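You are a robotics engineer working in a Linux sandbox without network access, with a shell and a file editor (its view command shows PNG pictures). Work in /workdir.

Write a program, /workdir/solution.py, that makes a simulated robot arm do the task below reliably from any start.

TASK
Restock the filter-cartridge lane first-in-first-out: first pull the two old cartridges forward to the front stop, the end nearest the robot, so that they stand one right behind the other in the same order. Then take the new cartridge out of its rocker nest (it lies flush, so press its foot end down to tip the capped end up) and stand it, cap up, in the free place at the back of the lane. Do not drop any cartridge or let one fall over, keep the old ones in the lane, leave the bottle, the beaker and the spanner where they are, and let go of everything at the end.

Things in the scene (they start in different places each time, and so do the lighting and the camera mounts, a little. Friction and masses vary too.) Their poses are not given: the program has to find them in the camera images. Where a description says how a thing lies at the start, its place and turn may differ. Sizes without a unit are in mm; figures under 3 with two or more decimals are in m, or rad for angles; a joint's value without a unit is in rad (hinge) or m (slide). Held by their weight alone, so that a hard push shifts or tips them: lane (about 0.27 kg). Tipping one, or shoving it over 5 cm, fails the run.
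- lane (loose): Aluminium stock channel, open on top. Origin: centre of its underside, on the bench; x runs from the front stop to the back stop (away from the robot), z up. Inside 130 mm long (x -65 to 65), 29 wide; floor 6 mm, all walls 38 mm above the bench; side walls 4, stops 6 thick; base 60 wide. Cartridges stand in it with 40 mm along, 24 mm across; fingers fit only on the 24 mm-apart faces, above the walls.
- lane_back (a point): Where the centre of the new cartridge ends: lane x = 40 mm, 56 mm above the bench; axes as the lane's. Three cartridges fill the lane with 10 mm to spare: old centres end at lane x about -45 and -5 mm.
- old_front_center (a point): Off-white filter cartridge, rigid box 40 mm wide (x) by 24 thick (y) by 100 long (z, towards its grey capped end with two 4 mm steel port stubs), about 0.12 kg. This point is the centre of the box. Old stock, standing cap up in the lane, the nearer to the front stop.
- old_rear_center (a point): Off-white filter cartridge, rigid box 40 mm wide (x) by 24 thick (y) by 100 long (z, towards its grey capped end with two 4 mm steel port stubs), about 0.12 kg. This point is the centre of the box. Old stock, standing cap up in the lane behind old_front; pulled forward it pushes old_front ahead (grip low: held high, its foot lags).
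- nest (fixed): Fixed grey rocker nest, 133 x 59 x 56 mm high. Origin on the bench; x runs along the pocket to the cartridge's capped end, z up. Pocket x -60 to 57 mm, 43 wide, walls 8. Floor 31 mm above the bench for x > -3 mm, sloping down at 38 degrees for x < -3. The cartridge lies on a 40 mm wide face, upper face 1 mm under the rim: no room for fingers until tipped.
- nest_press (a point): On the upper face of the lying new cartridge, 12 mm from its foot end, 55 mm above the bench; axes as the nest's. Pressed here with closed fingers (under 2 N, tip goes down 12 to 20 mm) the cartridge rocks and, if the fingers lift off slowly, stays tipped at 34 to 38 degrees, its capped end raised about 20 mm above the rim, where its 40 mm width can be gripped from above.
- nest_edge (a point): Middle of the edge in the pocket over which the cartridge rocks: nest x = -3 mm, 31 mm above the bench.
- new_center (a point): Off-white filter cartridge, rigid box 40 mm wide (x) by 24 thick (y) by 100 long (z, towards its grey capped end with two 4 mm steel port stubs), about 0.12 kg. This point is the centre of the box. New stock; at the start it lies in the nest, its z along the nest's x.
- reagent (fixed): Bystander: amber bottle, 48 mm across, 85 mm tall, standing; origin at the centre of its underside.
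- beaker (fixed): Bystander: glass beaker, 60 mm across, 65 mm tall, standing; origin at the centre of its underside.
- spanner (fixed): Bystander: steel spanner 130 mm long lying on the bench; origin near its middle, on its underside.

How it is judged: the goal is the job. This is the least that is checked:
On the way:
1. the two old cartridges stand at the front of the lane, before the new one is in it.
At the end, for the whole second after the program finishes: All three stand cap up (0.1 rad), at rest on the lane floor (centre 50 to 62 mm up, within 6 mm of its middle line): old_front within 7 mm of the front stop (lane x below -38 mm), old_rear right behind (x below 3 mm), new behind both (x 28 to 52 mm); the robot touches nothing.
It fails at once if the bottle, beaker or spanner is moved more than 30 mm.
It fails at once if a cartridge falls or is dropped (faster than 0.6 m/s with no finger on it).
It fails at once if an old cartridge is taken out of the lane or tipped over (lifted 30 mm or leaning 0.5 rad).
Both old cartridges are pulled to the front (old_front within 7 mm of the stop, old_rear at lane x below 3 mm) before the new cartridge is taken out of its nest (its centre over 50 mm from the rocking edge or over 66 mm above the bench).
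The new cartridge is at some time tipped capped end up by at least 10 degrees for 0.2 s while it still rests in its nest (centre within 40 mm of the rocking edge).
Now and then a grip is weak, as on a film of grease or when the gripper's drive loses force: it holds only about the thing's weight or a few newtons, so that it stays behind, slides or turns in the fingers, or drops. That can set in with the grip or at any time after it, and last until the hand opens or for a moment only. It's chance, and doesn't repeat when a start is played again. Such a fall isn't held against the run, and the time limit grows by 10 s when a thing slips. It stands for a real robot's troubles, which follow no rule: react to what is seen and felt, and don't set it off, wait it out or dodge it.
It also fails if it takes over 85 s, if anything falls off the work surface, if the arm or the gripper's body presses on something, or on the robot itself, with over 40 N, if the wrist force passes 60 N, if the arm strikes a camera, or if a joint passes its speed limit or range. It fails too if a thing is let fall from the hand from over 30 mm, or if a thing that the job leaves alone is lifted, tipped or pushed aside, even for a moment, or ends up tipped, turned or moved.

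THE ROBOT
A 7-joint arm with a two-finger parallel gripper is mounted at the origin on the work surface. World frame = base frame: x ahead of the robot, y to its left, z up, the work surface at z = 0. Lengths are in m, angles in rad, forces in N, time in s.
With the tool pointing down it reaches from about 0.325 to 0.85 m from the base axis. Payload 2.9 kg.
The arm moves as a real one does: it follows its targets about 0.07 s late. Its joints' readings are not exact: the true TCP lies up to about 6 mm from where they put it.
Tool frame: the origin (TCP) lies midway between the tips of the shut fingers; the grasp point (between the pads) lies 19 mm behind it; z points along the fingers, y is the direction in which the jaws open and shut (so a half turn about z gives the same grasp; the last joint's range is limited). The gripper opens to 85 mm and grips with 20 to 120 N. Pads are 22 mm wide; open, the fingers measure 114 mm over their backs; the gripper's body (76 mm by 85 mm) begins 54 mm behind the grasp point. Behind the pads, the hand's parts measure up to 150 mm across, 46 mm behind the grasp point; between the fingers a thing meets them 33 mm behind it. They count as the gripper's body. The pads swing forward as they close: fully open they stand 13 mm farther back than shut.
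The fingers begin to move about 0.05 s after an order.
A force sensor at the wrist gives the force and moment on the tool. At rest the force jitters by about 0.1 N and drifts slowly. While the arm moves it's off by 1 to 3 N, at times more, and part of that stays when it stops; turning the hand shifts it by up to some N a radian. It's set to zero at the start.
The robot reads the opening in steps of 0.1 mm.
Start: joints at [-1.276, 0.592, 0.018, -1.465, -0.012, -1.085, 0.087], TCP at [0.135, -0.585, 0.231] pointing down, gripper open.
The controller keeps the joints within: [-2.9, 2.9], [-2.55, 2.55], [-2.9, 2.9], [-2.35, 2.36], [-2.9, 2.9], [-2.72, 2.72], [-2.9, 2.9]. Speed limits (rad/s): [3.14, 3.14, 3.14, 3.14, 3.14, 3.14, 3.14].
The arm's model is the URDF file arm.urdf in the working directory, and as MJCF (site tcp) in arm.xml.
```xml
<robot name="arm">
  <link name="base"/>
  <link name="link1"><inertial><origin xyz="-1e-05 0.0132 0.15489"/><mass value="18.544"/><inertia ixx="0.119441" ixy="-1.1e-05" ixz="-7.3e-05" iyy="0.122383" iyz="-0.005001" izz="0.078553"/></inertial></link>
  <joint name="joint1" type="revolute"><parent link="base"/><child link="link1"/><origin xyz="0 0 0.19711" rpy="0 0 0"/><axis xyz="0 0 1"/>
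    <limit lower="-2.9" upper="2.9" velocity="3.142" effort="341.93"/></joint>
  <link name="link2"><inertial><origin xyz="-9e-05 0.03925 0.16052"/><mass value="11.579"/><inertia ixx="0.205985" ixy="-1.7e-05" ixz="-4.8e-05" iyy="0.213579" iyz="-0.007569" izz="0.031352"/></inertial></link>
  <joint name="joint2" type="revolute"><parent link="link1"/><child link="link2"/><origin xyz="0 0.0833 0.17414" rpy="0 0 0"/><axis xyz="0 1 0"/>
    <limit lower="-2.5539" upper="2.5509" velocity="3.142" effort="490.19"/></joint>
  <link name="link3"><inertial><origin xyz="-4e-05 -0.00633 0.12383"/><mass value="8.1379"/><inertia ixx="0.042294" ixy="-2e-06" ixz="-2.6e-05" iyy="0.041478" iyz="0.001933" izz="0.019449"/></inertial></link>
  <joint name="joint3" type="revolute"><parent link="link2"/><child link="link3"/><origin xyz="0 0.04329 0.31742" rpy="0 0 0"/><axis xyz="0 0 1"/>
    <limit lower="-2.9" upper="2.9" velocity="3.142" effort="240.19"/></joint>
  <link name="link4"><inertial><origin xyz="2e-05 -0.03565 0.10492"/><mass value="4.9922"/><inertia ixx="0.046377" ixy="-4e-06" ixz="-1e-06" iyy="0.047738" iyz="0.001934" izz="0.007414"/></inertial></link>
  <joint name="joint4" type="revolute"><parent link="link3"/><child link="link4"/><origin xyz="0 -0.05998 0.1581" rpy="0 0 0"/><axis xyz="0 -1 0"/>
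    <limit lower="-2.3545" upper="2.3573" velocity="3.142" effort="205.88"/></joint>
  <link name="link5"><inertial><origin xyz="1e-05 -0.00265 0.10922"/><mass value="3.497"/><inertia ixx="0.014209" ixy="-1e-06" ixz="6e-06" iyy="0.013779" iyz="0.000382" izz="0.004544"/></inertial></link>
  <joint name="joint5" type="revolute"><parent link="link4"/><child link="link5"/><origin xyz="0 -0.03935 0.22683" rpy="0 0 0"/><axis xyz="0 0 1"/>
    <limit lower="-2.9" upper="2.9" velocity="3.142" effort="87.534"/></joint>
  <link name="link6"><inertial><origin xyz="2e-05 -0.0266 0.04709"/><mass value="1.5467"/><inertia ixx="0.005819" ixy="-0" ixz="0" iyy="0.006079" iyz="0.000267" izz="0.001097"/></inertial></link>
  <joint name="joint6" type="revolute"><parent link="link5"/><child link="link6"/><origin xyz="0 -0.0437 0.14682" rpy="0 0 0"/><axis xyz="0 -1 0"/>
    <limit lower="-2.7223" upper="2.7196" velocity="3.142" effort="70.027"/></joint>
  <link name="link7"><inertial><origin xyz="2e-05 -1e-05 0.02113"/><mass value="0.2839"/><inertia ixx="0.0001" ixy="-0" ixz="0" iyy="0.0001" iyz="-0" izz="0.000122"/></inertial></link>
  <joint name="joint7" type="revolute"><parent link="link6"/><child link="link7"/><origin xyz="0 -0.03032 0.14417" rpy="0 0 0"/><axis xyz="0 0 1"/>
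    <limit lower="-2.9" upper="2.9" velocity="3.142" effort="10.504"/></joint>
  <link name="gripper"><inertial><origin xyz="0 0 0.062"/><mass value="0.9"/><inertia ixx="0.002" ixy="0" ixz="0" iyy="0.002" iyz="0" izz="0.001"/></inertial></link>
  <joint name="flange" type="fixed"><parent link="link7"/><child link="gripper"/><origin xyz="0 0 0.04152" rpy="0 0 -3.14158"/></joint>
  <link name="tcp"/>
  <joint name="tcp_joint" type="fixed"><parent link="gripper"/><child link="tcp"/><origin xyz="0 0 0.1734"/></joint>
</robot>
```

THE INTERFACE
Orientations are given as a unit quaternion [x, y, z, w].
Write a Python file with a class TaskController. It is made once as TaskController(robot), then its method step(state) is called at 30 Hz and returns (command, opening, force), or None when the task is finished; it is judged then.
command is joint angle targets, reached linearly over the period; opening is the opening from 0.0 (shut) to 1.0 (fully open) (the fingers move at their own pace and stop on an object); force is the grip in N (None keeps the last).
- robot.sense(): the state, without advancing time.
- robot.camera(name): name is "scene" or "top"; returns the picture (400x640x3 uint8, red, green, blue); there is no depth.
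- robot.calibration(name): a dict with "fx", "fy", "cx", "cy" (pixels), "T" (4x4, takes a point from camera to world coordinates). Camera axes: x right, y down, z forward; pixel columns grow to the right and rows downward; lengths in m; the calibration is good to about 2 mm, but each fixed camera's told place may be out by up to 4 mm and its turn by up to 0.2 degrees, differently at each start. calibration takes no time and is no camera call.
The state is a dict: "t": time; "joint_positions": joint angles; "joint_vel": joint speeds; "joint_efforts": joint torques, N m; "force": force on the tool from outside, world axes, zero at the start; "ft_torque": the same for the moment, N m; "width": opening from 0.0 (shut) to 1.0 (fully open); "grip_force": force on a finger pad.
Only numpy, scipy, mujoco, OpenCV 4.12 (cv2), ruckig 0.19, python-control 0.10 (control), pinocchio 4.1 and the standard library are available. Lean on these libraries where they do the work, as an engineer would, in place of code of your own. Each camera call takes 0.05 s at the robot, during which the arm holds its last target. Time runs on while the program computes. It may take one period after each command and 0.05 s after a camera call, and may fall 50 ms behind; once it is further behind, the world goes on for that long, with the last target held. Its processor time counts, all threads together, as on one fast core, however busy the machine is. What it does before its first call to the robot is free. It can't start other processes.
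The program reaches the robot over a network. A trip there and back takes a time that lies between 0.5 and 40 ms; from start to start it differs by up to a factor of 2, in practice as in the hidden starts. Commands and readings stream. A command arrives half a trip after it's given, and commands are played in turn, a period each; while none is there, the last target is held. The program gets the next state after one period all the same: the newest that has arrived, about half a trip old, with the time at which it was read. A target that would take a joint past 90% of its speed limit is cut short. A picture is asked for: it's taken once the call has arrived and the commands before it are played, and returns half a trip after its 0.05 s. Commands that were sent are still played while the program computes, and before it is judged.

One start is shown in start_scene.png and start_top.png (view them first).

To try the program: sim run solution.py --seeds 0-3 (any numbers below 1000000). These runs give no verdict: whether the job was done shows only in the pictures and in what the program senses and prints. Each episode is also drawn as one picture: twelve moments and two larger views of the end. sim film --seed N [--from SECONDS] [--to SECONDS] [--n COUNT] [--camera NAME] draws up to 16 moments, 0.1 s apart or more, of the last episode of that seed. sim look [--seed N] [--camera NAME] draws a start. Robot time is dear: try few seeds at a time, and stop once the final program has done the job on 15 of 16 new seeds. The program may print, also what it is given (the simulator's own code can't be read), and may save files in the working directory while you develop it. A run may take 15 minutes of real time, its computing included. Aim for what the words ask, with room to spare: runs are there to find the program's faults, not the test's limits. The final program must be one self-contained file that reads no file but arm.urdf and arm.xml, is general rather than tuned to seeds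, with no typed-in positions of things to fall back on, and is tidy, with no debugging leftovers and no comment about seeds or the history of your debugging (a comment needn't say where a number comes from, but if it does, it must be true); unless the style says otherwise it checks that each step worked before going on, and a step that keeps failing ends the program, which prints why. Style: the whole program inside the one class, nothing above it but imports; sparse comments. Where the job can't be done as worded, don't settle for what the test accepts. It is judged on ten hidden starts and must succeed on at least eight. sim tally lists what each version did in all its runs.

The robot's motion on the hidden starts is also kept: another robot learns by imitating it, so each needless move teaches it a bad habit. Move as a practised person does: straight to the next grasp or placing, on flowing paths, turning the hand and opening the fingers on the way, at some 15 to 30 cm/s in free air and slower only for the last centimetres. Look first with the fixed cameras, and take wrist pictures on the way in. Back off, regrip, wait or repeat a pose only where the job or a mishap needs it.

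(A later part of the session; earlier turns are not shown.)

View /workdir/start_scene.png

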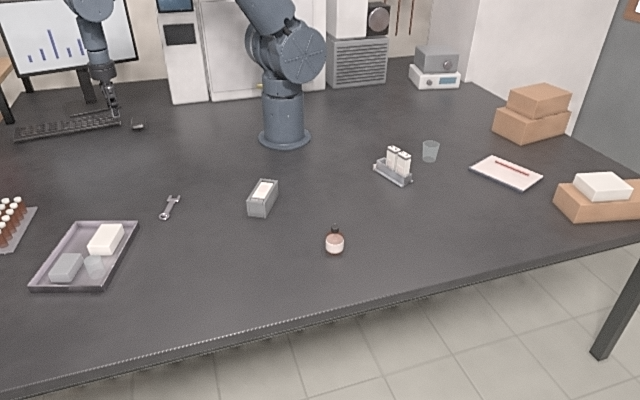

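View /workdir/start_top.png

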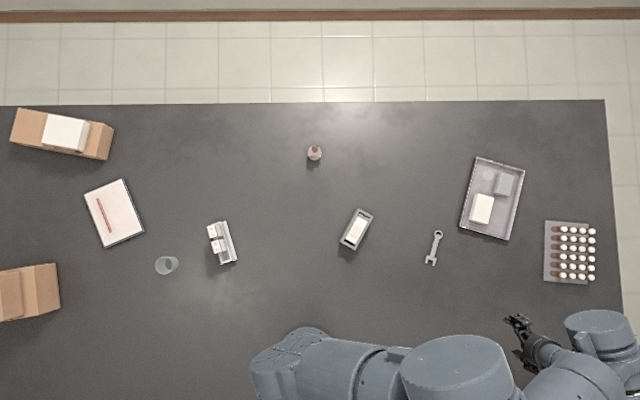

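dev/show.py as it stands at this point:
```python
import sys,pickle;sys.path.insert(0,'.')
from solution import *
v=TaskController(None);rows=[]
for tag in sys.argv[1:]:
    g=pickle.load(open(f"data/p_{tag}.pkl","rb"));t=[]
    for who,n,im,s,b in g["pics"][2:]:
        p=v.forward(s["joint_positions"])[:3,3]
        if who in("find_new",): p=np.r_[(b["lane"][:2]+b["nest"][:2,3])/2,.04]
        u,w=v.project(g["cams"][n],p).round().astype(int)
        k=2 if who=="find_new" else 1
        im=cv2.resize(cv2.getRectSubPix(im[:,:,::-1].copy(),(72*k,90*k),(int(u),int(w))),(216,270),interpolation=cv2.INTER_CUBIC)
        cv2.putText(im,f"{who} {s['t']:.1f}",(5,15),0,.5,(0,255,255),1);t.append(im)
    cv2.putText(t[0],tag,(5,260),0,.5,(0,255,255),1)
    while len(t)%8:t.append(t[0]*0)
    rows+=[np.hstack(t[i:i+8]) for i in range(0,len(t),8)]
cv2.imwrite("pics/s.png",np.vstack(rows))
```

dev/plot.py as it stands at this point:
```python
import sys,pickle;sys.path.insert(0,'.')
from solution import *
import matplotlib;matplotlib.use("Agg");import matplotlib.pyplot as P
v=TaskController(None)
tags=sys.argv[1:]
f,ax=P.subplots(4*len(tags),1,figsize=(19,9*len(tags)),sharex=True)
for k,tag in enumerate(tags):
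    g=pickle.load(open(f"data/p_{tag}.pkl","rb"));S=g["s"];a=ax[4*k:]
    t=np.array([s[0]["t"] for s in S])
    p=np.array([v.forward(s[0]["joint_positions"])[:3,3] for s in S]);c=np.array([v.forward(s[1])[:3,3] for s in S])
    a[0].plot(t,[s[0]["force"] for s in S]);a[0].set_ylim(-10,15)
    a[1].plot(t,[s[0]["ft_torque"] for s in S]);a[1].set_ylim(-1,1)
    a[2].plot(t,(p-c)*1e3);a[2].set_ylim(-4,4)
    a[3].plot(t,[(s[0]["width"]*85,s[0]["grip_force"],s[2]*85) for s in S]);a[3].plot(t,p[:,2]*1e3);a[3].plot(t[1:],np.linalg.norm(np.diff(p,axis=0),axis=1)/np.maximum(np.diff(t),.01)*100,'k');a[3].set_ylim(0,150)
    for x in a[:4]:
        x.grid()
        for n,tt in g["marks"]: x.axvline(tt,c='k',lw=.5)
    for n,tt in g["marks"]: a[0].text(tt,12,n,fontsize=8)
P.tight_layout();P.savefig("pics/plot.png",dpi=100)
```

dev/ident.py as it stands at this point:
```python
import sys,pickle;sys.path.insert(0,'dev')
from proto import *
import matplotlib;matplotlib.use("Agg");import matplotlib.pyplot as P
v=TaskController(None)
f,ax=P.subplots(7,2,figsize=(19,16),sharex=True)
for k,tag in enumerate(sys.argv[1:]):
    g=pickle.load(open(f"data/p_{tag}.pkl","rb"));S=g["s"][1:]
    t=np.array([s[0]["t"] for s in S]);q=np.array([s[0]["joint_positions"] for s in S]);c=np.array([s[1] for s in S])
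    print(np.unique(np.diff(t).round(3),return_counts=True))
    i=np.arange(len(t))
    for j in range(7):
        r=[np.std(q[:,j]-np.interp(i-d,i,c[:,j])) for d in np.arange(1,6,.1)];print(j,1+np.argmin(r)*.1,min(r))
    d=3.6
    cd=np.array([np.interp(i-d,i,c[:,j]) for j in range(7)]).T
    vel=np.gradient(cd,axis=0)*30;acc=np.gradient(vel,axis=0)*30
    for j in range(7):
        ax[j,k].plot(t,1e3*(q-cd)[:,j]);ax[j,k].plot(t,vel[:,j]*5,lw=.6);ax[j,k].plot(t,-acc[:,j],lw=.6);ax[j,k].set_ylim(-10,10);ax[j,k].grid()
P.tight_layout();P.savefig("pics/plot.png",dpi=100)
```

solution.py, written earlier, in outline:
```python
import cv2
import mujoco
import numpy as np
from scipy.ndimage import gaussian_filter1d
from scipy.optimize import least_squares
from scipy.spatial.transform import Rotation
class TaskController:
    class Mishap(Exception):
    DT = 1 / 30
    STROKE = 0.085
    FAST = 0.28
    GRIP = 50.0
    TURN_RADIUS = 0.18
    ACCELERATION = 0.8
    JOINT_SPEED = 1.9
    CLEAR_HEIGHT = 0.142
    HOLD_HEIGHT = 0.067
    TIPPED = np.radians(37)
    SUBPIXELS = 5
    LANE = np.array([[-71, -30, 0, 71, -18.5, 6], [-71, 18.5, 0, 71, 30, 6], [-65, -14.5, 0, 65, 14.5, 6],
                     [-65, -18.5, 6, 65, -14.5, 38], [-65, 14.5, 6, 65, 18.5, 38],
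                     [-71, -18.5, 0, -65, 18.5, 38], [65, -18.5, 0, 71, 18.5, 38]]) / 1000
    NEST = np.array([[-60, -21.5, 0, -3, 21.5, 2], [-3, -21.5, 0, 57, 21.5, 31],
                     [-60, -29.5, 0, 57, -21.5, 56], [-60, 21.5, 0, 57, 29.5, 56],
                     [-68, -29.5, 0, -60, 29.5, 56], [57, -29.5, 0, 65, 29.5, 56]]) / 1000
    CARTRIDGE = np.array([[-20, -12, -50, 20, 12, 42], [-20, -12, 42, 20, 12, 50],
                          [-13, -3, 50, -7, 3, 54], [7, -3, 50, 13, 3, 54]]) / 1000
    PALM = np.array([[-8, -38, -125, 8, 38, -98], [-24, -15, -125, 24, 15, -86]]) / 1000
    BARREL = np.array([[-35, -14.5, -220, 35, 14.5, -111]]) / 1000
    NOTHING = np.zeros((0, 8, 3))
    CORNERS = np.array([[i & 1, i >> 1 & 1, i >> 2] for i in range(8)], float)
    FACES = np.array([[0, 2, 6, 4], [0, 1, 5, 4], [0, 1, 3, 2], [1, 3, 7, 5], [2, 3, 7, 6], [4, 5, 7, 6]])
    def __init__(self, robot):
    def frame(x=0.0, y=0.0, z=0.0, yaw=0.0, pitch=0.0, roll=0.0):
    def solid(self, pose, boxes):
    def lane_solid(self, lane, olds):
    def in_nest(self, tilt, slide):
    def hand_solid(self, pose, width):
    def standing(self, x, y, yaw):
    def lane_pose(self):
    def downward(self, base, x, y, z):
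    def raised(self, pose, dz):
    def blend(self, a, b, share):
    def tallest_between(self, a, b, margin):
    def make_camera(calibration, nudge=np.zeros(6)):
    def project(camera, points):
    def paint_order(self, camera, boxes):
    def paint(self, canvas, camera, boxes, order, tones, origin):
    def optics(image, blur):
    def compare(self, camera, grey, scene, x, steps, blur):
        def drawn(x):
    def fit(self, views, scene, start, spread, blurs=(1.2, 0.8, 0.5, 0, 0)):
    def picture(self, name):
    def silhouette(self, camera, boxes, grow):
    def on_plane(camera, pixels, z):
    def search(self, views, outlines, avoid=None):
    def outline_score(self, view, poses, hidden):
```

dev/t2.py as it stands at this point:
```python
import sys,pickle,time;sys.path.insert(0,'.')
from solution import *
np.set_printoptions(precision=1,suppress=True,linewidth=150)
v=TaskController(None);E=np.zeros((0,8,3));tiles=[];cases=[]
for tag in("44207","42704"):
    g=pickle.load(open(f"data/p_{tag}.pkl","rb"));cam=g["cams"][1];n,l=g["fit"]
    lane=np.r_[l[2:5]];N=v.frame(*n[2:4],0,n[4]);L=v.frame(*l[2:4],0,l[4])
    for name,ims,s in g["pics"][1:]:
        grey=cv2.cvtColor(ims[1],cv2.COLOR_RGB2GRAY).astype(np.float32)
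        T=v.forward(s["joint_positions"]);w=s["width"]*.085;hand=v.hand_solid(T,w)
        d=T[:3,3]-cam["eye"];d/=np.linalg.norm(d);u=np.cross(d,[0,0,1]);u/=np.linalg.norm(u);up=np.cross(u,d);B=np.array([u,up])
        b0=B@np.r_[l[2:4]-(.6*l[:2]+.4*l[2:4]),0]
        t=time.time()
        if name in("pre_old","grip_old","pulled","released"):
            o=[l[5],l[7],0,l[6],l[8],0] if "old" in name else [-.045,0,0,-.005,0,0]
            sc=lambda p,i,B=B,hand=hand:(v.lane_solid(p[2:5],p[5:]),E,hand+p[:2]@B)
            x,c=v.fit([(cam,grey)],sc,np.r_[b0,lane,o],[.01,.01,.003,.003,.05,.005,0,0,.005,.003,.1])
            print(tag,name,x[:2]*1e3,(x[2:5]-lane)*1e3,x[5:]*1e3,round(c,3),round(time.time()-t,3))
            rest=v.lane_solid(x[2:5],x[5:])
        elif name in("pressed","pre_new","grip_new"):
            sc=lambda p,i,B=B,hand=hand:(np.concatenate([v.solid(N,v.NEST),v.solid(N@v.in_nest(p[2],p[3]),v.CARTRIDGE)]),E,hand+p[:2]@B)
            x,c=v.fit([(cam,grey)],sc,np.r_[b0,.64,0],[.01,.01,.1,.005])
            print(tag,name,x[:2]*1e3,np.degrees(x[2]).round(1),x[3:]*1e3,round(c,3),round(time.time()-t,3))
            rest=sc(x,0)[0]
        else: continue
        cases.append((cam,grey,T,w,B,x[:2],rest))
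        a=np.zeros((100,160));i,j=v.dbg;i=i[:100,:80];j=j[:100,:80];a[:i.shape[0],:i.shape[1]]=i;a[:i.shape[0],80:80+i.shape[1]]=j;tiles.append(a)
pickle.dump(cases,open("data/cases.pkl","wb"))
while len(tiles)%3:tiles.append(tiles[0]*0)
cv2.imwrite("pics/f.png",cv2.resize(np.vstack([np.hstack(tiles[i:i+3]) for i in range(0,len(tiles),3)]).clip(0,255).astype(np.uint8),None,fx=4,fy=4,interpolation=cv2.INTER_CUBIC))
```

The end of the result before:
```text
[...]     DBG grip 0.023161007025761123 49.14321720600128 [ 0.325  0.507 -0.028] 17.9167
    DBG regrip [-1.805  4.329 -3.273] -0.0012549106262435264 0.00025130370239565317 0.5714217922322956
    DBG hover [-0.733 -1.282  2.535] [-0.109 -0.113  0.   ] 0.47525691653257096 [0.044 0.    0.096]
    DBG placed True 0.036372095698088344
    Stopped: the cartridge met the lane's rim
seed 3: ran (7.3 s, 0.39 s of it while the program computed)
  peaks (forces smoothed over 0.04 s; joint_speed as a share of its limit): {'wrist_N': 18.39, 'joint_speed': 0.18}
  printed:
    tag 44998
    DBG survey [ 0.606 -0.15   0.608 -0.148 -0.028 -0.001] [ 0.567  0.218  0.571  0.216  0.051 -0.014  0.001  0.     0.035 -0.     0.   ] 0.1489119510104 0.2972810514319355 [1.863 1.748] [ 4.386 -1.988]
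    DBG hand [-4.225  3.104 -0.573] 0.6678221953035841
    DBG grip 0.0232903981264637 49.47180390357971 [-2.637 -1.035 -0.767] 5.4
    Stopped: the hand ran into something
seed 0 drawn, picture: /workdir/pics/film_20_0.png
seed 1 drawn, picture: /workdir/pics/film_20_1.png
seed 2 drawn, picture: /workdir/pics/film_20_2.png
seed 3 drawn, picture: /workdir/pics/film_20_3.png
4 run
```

```bash
cd /workdir; python dev/show.py 44207 43672; python dev/plot.py 42704 43672
```

View /workdir/pics/s.png

View /workdir/pics/plot.png

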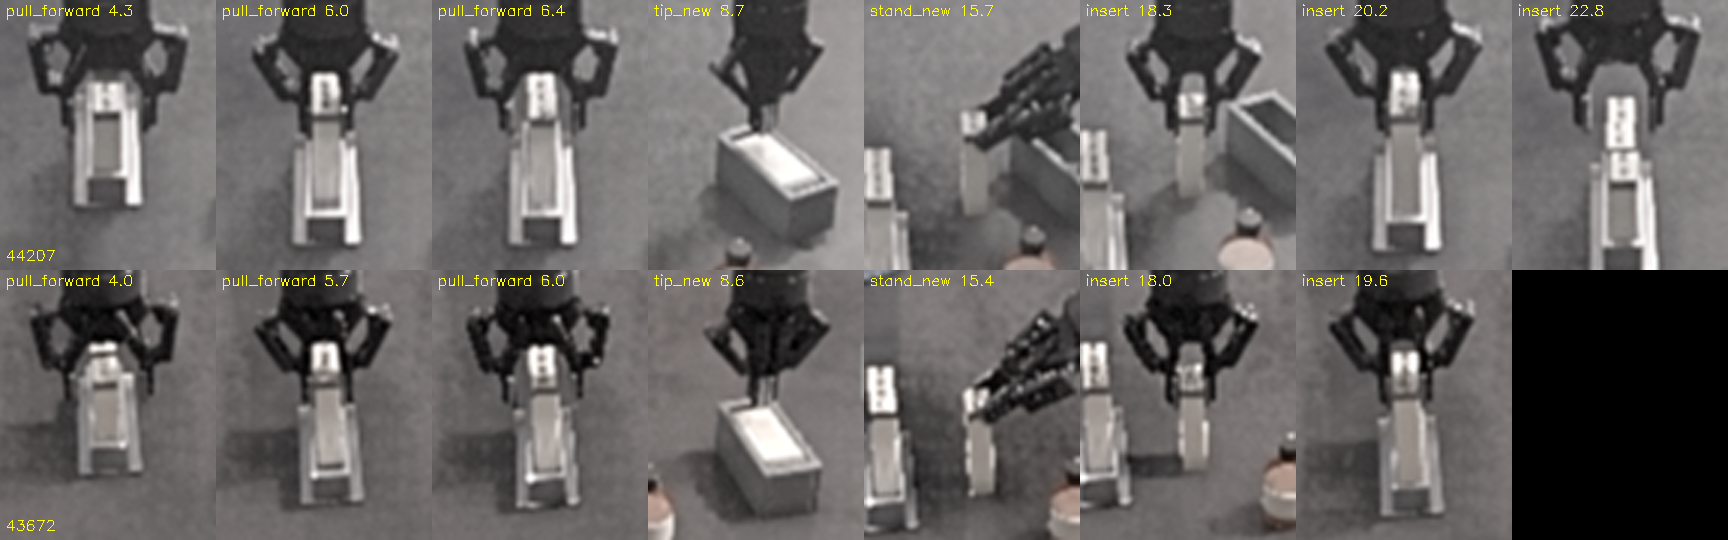

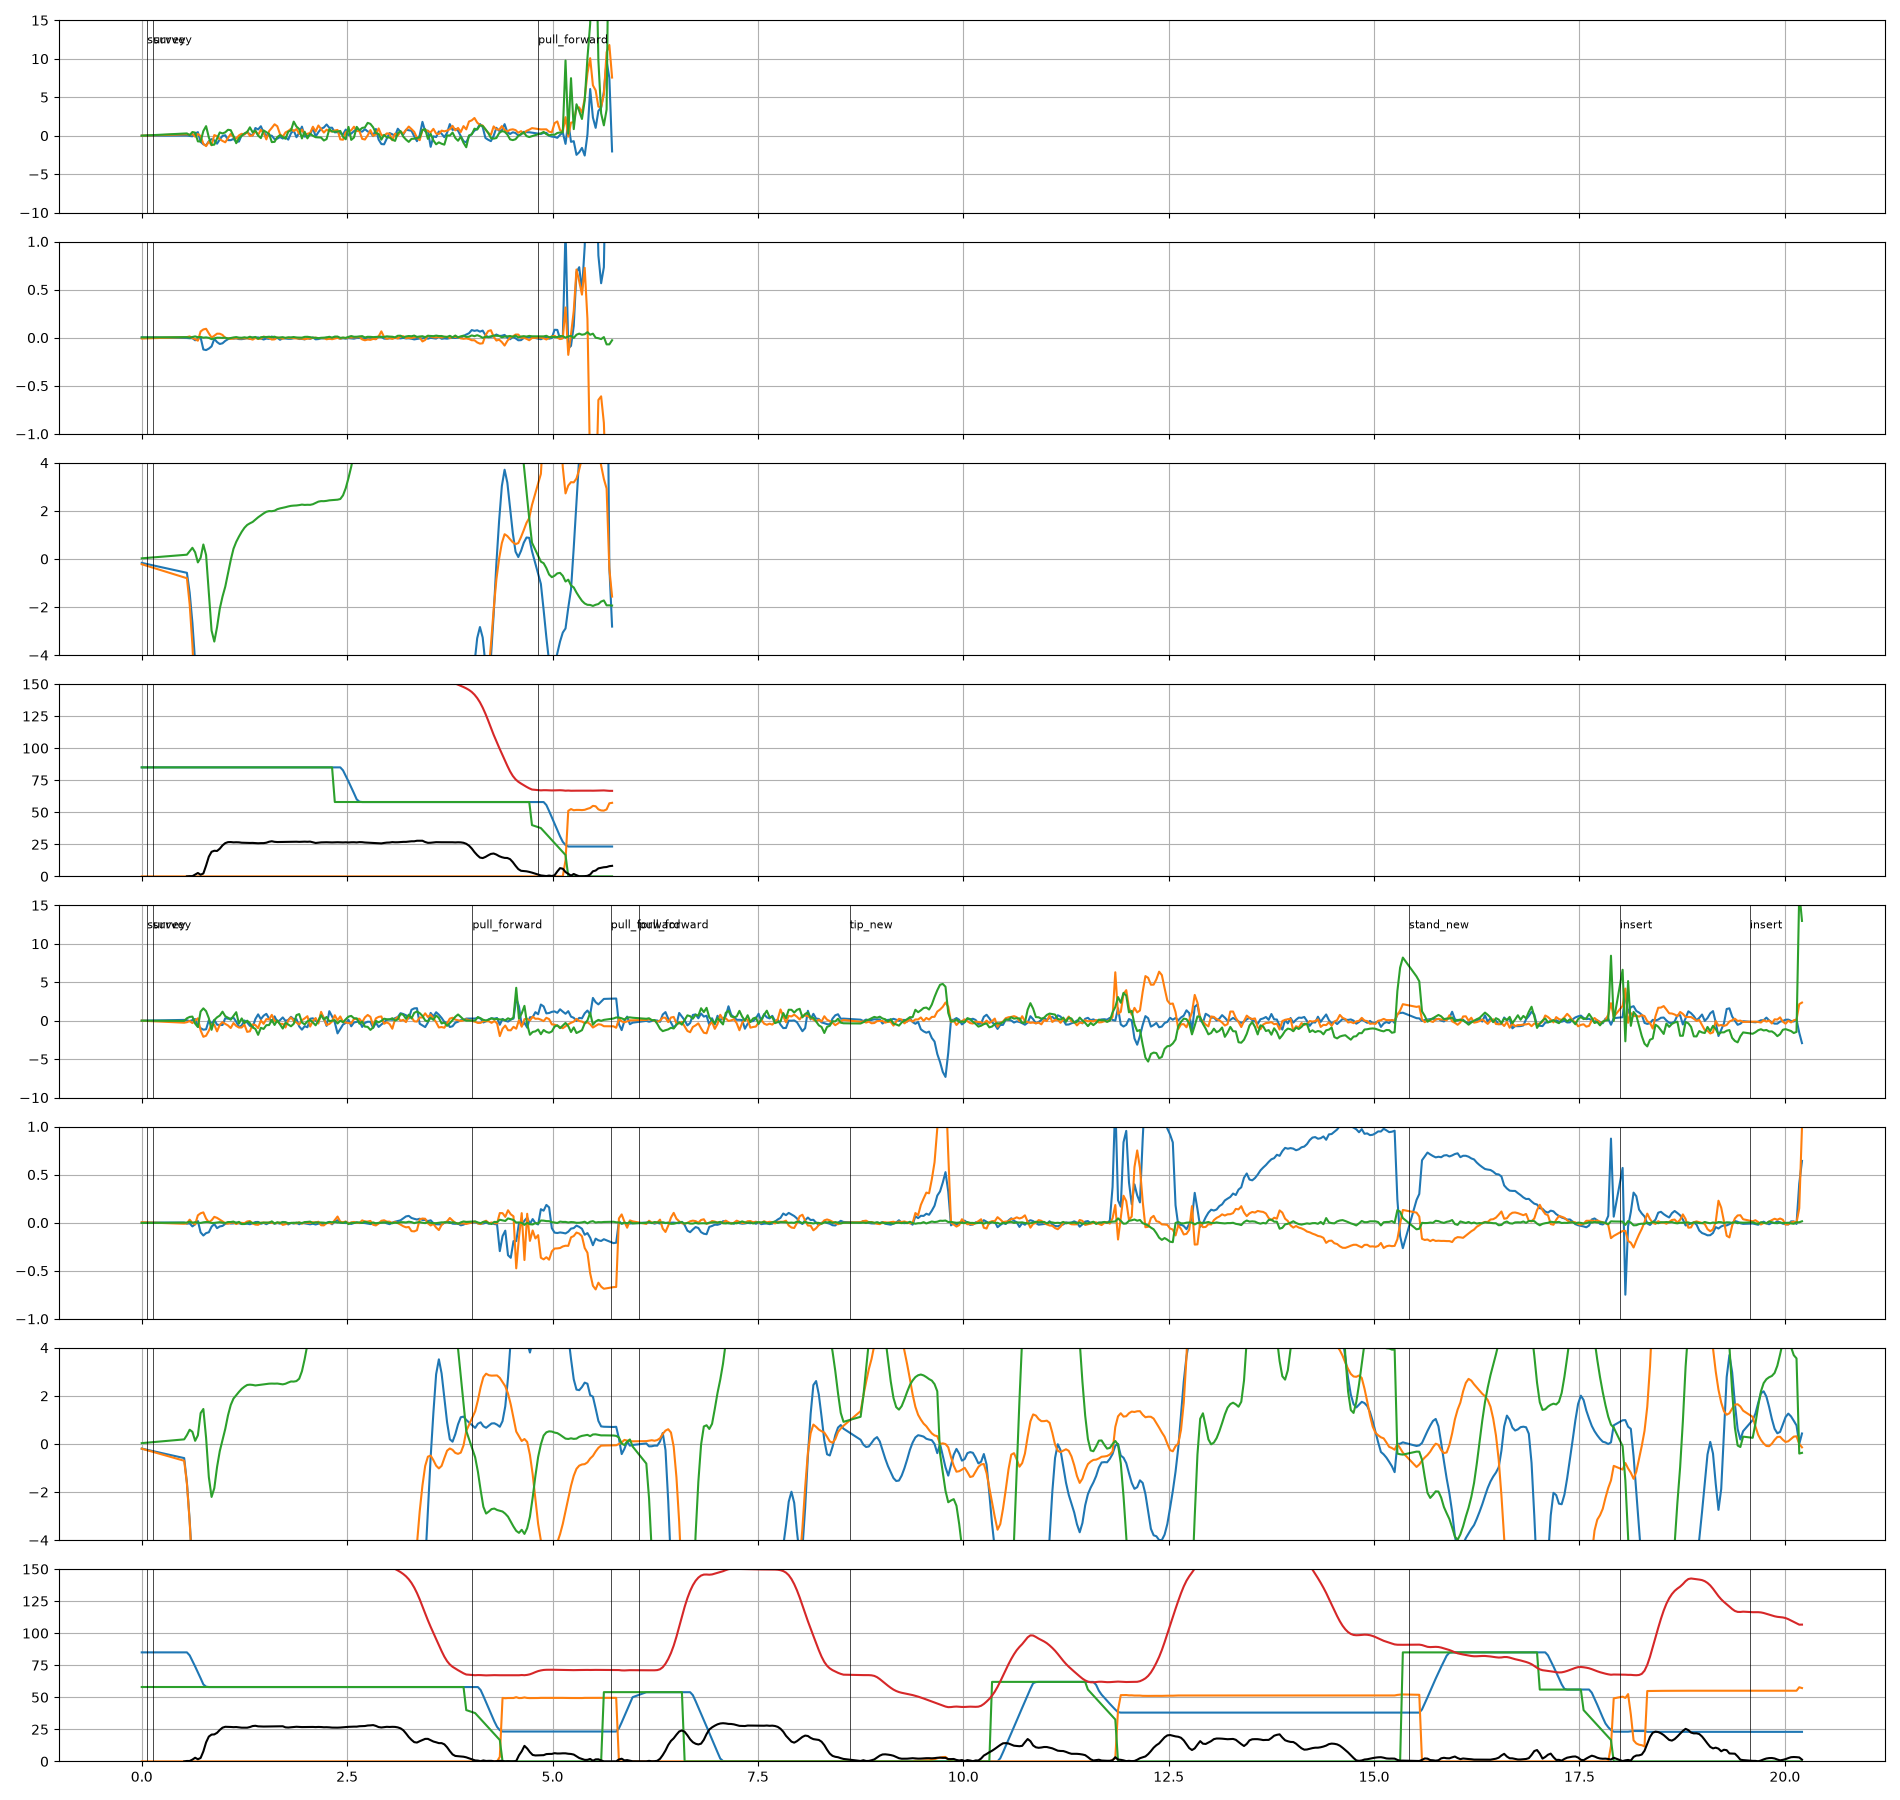

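```bash
cd /workdir; cat > dev/t5.py <<'E'
import sys,pickle;sys.path.insert(0,'.')
from solution import *
np.set_printoptions(precision=3,suppress=True,linewidth=200)
v=TaskController(None)
g=pickle.load(open("data/p_43672.pkl","rb"))
L=v.frame(*g["pics"][-1][4]["lane"][:2],0,g["pics"][-1][4]["lane"][2])
for s,q,o in g["s"]:
    if 17.8<s["t"]<18.5 or s["t"]>19.9: print(round(s["t"],2),round(s["width"]*85,1),round(s["grip_force"],1),s["force"]@L[:3,:3],s["ft_torque"]@L[:3,:3],(np.linalg.inv(L)@v.forward(s["joint_positions"]))[:3,3]*1e3)
t=[]
for who,n,im,s,b in g["pics"][-2:]:
    u,w=v.project(g["cams"][n],v.forward(s["joint_positions"])[:3,3]).round().astype(int)
    t.append(cv2.resize(im[w-40:w+45,u-30:u+30,::-1],None,fx=10,fy=10,interpolation=cv2.INTER_CUBIC))
cv2.imwrite("pics/s.png",np.hstack(t))
E
python dev/t5.py
```

View /workdir/pics/s.png

```text
17.82 29.5 0.0 [0.238 0.163 0.024] [ 0.005 -0.004 -0.002] [-5.797 90.56  68.376]
17.85 26.7 0.0 [0.051 0.803 0.072] [ 0.074 -0.003 -0.015] [-5.959 90.935 67.904]
17.88 24.5 12.0 [-1.069  2.082  8.444] [0.887 0.058 0.014] [-5.966 91.259 67.571]
17.92 23.2 49.1 [ 0.191  0.571 -0.028] [ 0.094 -0.118  0.013] [-5.429 92.02  67.739]
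18.02 23.2 50.5 [-0.035  1.987  6.618] [0.573 0.056 0.011] [-5.188 91.922 67.653]
18.06 23.2 49.5 [ 2.512  4.94  -2.68 ] [-0.705 -0.265 -0.023] [-5.244 92.187 67.602]
18.09 23.2 52.5 [ 1.051 -0.017  5.151] [ 0.011 -0.193  0.017] [-5.45  91.901 67.478]
18.12 23.4 36.6 [ 1.465  1.393 -0.67 ] [ 0.159 -0.175  0.001] [-5.486 91.704 67.483]
18.16 23.7 16.4 [1.686 1.028 1.141] [ 0.367 -0.173 -0.027] [-6.505 91.182 67.286]
18.19 23.7 14.0 [1.069 0.929 0.67 ] [ 0.313 -0.113 -0.026] [-8.028 91.096 67.185]
18.23 23.7 13.0 [ 0.903  0.768 -0.64 ] [ 0.163 -0.084 -0.014] [-9.573 91.248 67.384]
18.26 23.7 12.6 [ 0.564  0.891 -1.998] [ 0.108 -0.038 -0.01 ] [-11.119  91.283  68.274]
18.29 23.7 11.7 [-0.431  0.513 -2.993] [ 0.061  0.022 -0.011] [-12.426  91.194  70.732]
18.32 23.0 54.9 [-0.387 -0.163 -3.34 ] [-0.031  0.09   0.   ] [-12.911  91.217  75.27 ]
18.36 23.0 54.9 [-0.257 -0.36  -2.483] [-0.032  0.031 -0.004] [-12.488  91.55   81.6  ]
18.39 23.0 54.9 [ 0.356 -0.963 -2.317] [0.006 0.    0.008] [-11.481  92.064  88.982]
18.43 23.0 54.9 [-0.112  0.562 -0.52 ] [ 0.034 -0.005  0.004] [-10.428  92.553  96.616]
18.46 23.0 55.0 [-0.268  1.667 -0.773] [ 0.097  0.041 -0.005] [ -9.211  92.718 104.131]
18.49 23.0 55.0 [-0.05   1.749 -1.237] [0.11  0.028 0.005] [ -7.64   92.066 111.244]
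19.91 23.0 55.1 [-0.409  0.048 -2.008] [ 0.007  0.033 -0.006] [ 44.227  -2.079 112.723]
19.94 23.0 55.1 [-0.219  0.39  -1.753] [-0.009  0.043  0.002] [ 44.282  -2.058 112.46 ]
19.98 23.0 55.1 [-0.007 -0.125 -1.183] [-0.017  0.028 -0.004] [ 44.61   -2.103 112.244]
20.01 23.0 55.1 [ 0.215 -0.35  -1.096] [-0.009 -0.023 -0.002] [ 44.932  -2.117 111.755]
20.04 23.0 55.1 [ 0.133  0.036 -1.224] [-0.013 -0.021 -0.   ] [ 45.066  -2.053 110.91 ]
20.07 23.0 55.1 [ 0.024 -0.224 -1.343] [ 0.013  0.005 -0.007] [ 44.929  -1.99  109.836]
20.11 23.0 55.1 [-0.115  0.029 -1.604] [ 0.01   0.014 -0.011] [ 44.729  -1.94  108.72 ]
20.14 23.0 55.1 [ 0.123  0.159 -1.457] [-0.013 -0.002  0.004] [ 44.538  -1.974 107.638]
20.18 23.0 57.8 [-2.045  1.699 16.775] [0.357 0.246 0.004] [ 44.345  -1.996 106.63 ]
20.21 23.0 57.2 [-3.403  1.568 12.968] [0.379 1.122 0.015] [ 44.802  -2.025 106.661]
```

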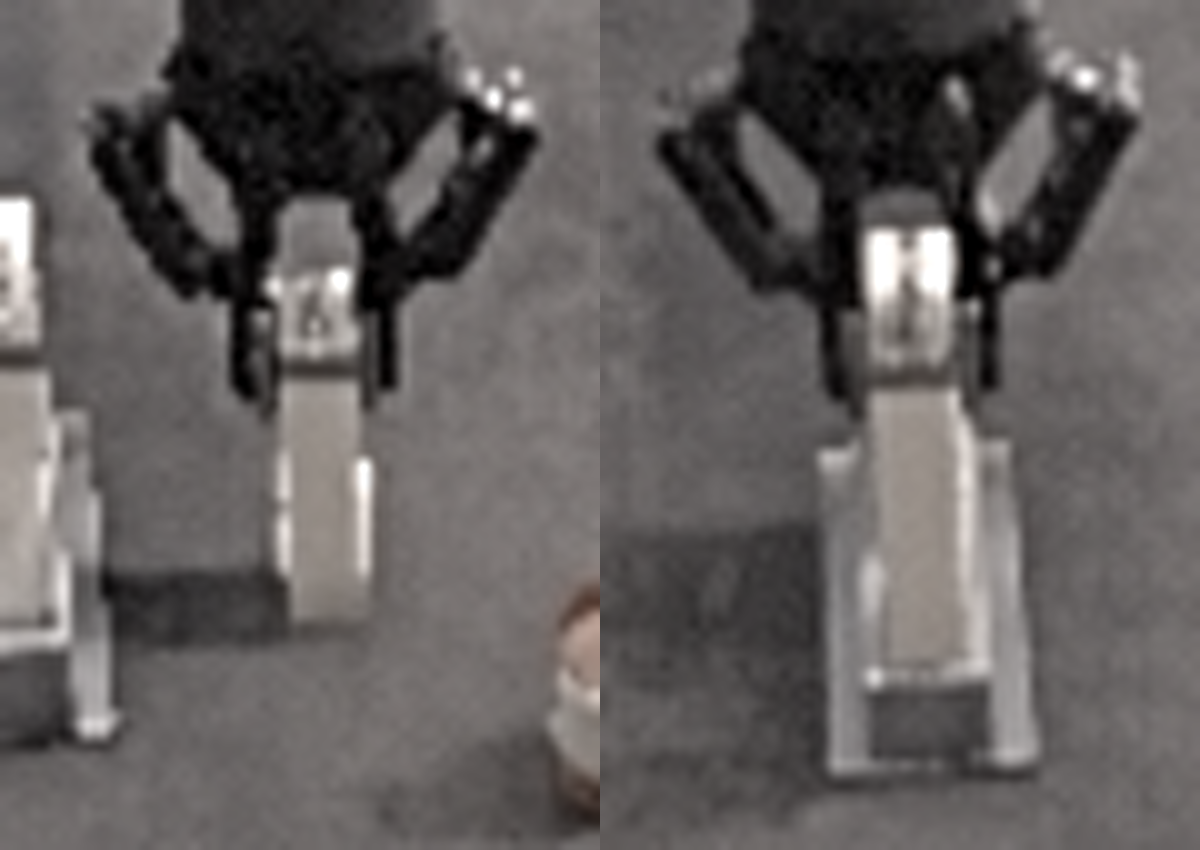

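```bash
cd /workdir; cat > dev/ident.py <<'E'
import sys,pickle;sys.path.insert(0,'.')
from solution import *
import matplotlib;matplotlib.use("Agg");import matplotlib.pyplot as P
f,ax=P.subplots(7,1,figsize=(19,18),sharex=True)
g=pickle.load(open(f"data/p_{sys.argv[1]}.pkl","rb"));S=g["s"][1:]
t=np.array([s[0]["t"] for s in S]);q=np.array([s[0]["joint_positions"] for s in S]);c=np.array([s[1] for s in S])
i=np.arange(len(t));d=3.4
cd=np.array([np.interp(i-d,i,c[:,j]) for j in range(7)]).T
vel=np.gradient(cd,axis=0)*30
for j in range(7):
    ax[j].plot(t,1e3*(cd-q)[:,j],'.-',ms=3);ax[j].plot(t,np.arcsinh(vel[:,j]*100)*3,lw=.8);ax[j].set_ylim(-22,22);ax[j].grid()
P.tight_layout();P.savefig("pics/plot.png",dpi=100)
E
python dev/ident.py 44207
```

View /workdir/pics/plot.png

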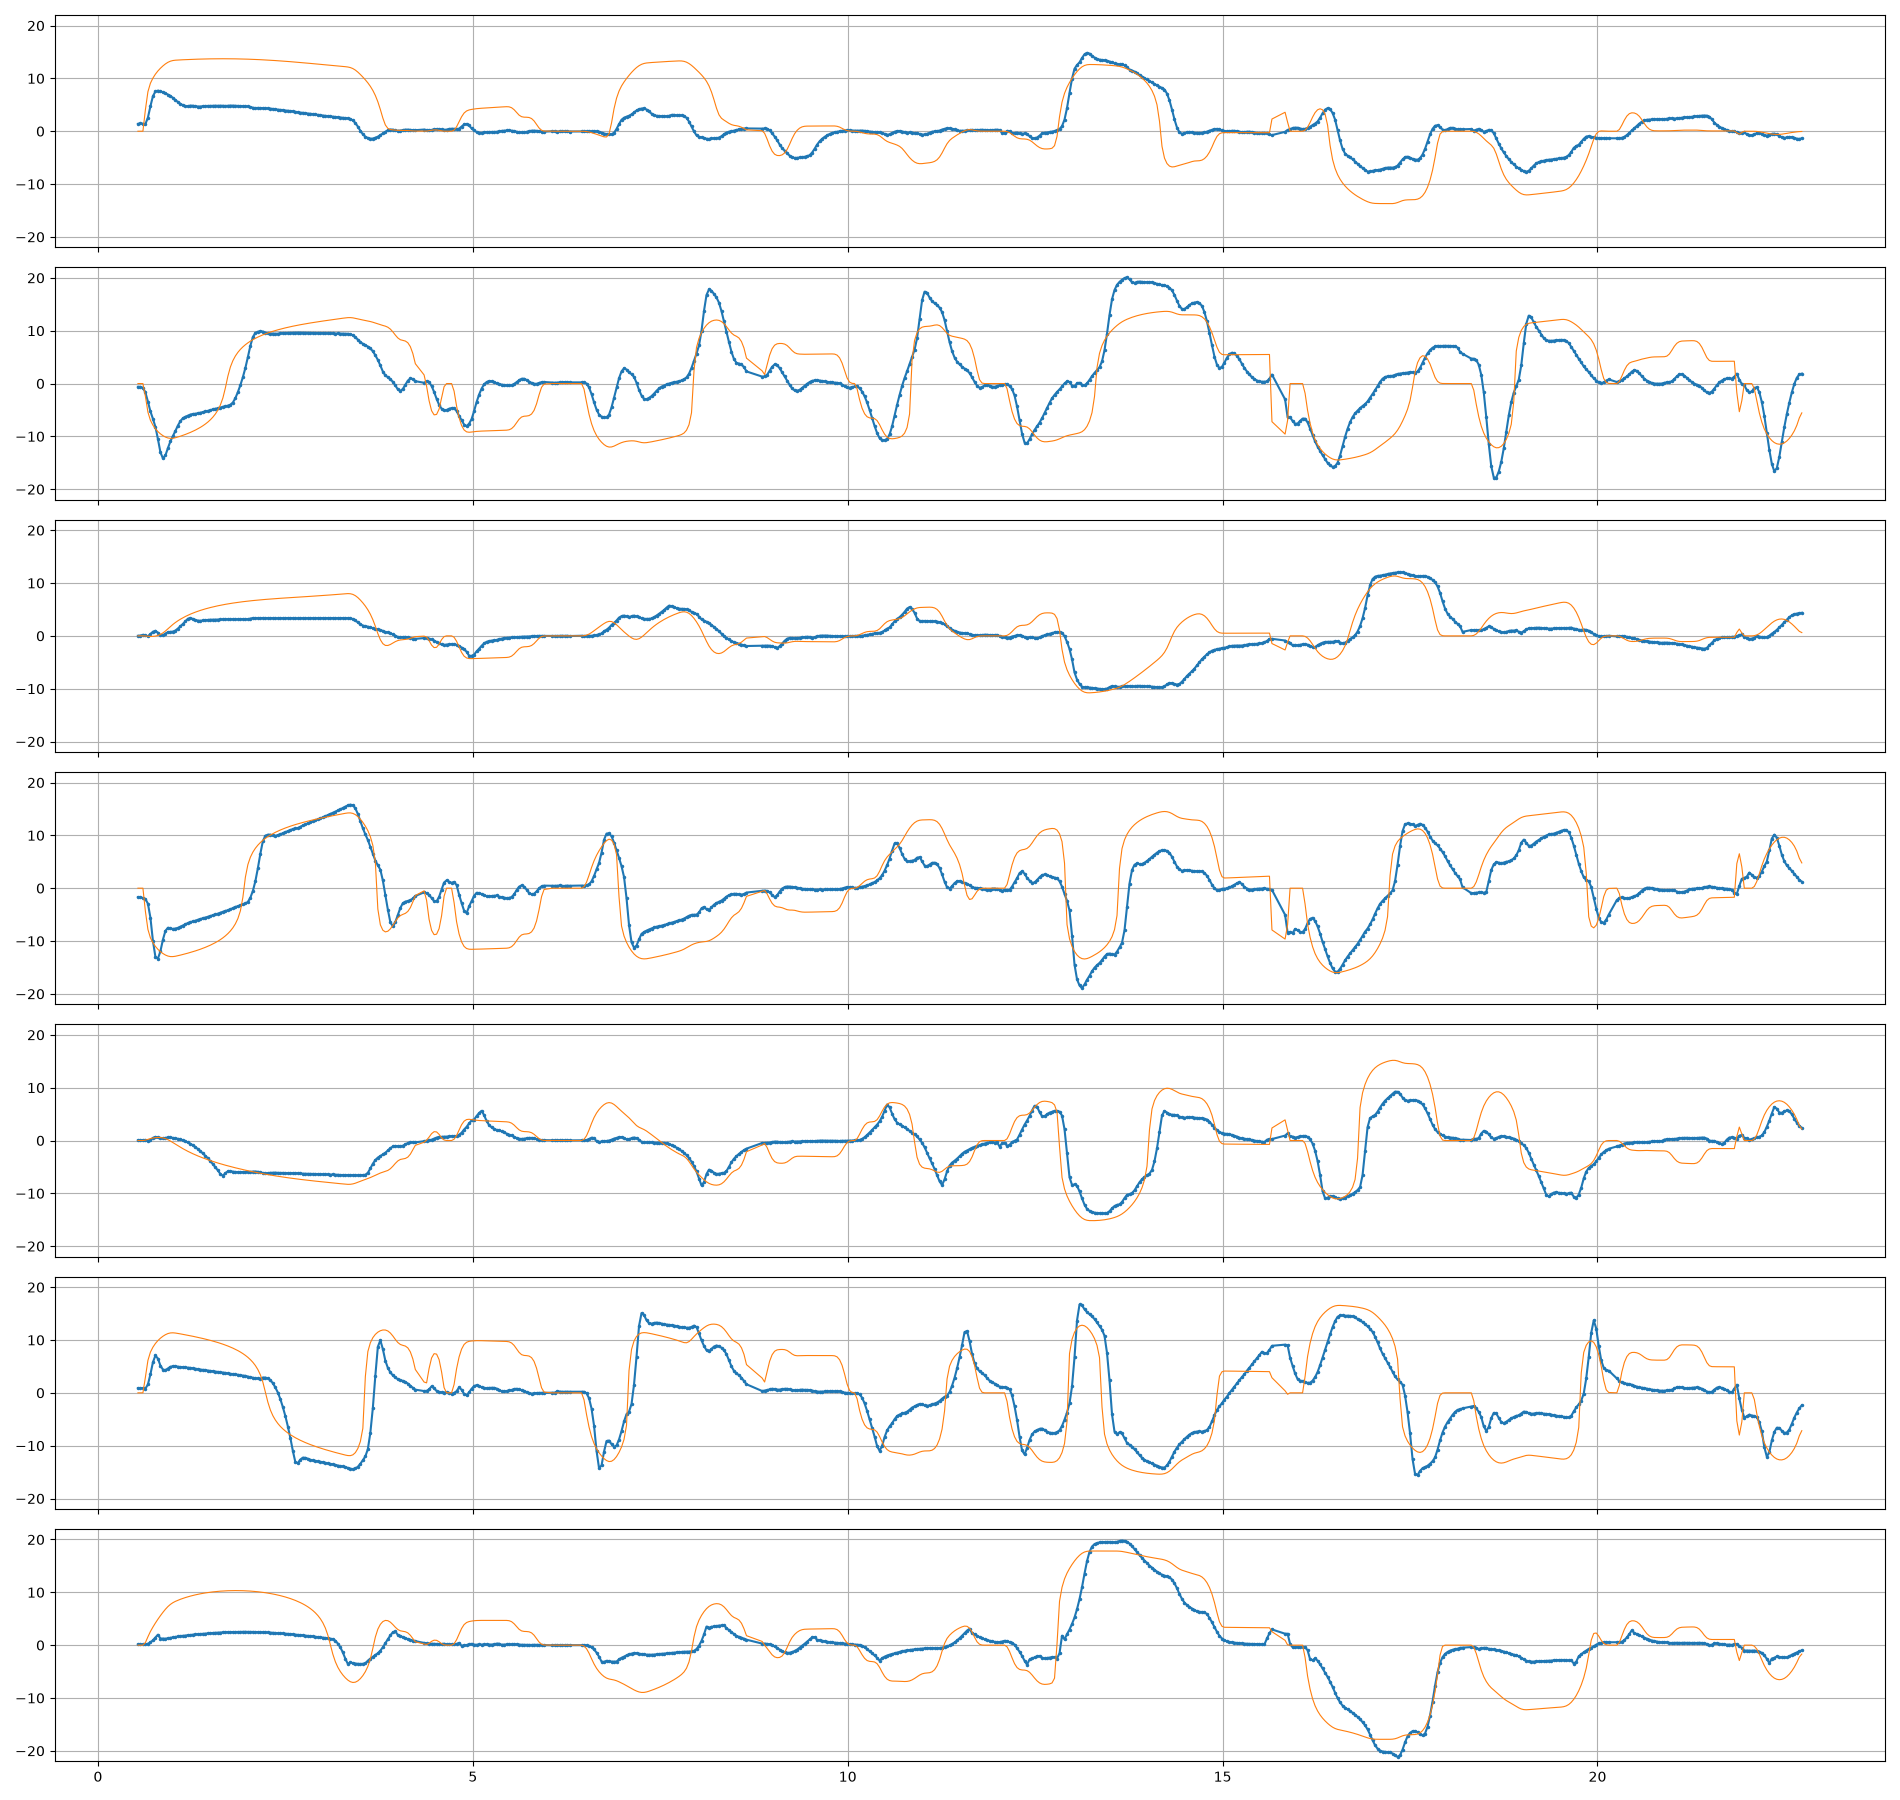

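```bash
cd /workdir; cat > dev/ident2.py <<'E'
import sys,pickle;sys.path.insert(0,'.')
from solution import *
np.set_printoptions(precision=3,suppress=True,linewidth=200)
import matplotlib;matplotlib.use("Agg");import matplotlib.pyplot as P
fig,ax=P.subplots(7,2,figsize=(19,14),sharex=True)
for n,tag in enumerate(sys.argv[1:]):
    g=pickle.load(open(f"data/p_{tag}.pkl","rb"));S=g["s"]
    t=np.array([s[0]["t"] for s in S]);q=np.array([s[0]["joint_positions"] for s in S]);c=np.array([s[1] for s in S])
    T=np.arange(t[1],t[-1],1/30);tc=np.r_[t[1:]-1/30,t[-1]];
    tt=np.c_[tc-1/30+1e-4,tc].ravel(); cc=np.stack([np.vstack([c[:1],c[:-1]]),c],1).reshape(-1,7)
    Q=np.array([np.interp(T,t,x) for x in q.T]).T
    def sim(p):
        d,tau,th,w=p[:4];f=p[4:11]*1e-3;b=p[11:18]*1e-3;m=p[18:25]*1e-3
        C=np.array([np.interp(T-d,tt,x) for x in cc.T]).T;V=np.gradient(C,axis=0)*30;A=gaussian_filter1d(np.gradient(V,axis=0)*30,1,axis=0)
        act=1/(1+np.exp(np.clip((np.abs(V).max(1)-th)/abs(w),-30,30)))
        I=np.zeros(7);x=Q[0].copy();o=[]
        for k in range(len(T)):
            u=C[k]+I-b*V[k]-m*A[k];x=np.clip(x,u-f,u+f);I=I+act[k]*(C[k]-x)/tau/30;o.append(x)
        return np.array(o),C
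    r=least_squares(lambda p:(sim(p)[0]-Q).ravel()*1e3,np.r_[.11,.25,.25,.05,[5]*7,[0]*14],x_scale=np.r_[.01,.1,.1,.03,[1]*7,[5]*7,[1]*7],diff_step=None,loss="soft_l1",max_nfev=25)
    o,C=sim(r.x);print(r.x[:4],r.x[4:].reshape(3,7),np.std(o-Q,0)*1e3,np.std(C-Q,0)*1e3,sep="\n")
    if n<2:
      for j in range(7):ax[j,n].plot(T,1e3*(C-Q)[:,j]);ax[j,n].plot(T,1e3*(C-o)[:,j]);ax[j,n].grid()
P.tight_layout();P.savefig("pics/plot.png",dpi=90)
E
python dev/ident2.py 44207 43672
```

View /workdir/pics/plot.png

```text
[0.122 0.256 0.305 0.032]
[[ 5.228  6.739  4.289  5.465  4.765  7.099  1.995]
 [ 0.906  6.744  1.85   5.069  2.231  3.632  0.27 ]
 [ 1.949  3.039 -3.018  0.046 -0.395 -0.421 -1.038]]
[1.063 2.182 0.787 1.283 0.557 1.29  0.399]
[2.939 6.171 3.655 4.798 3.632 5.555 2.106]
[0.121 0.269 0.293 0.038]
[[ 4.991  6.515  3.785  5.595  4.822  6.397  1.945]
 [ 2.004  6.521  7.788  4.372  1.859  3.737  0.663]
 [ 1.691  3.493 -2.416  0.207 -0.275 -0.311 -0.967]]
[0.868 2.058 0.762 1.195 0.695 1.492 0.472]
[3.036 6.428 4.008 5.125 3.63  5.194 2.332]
```

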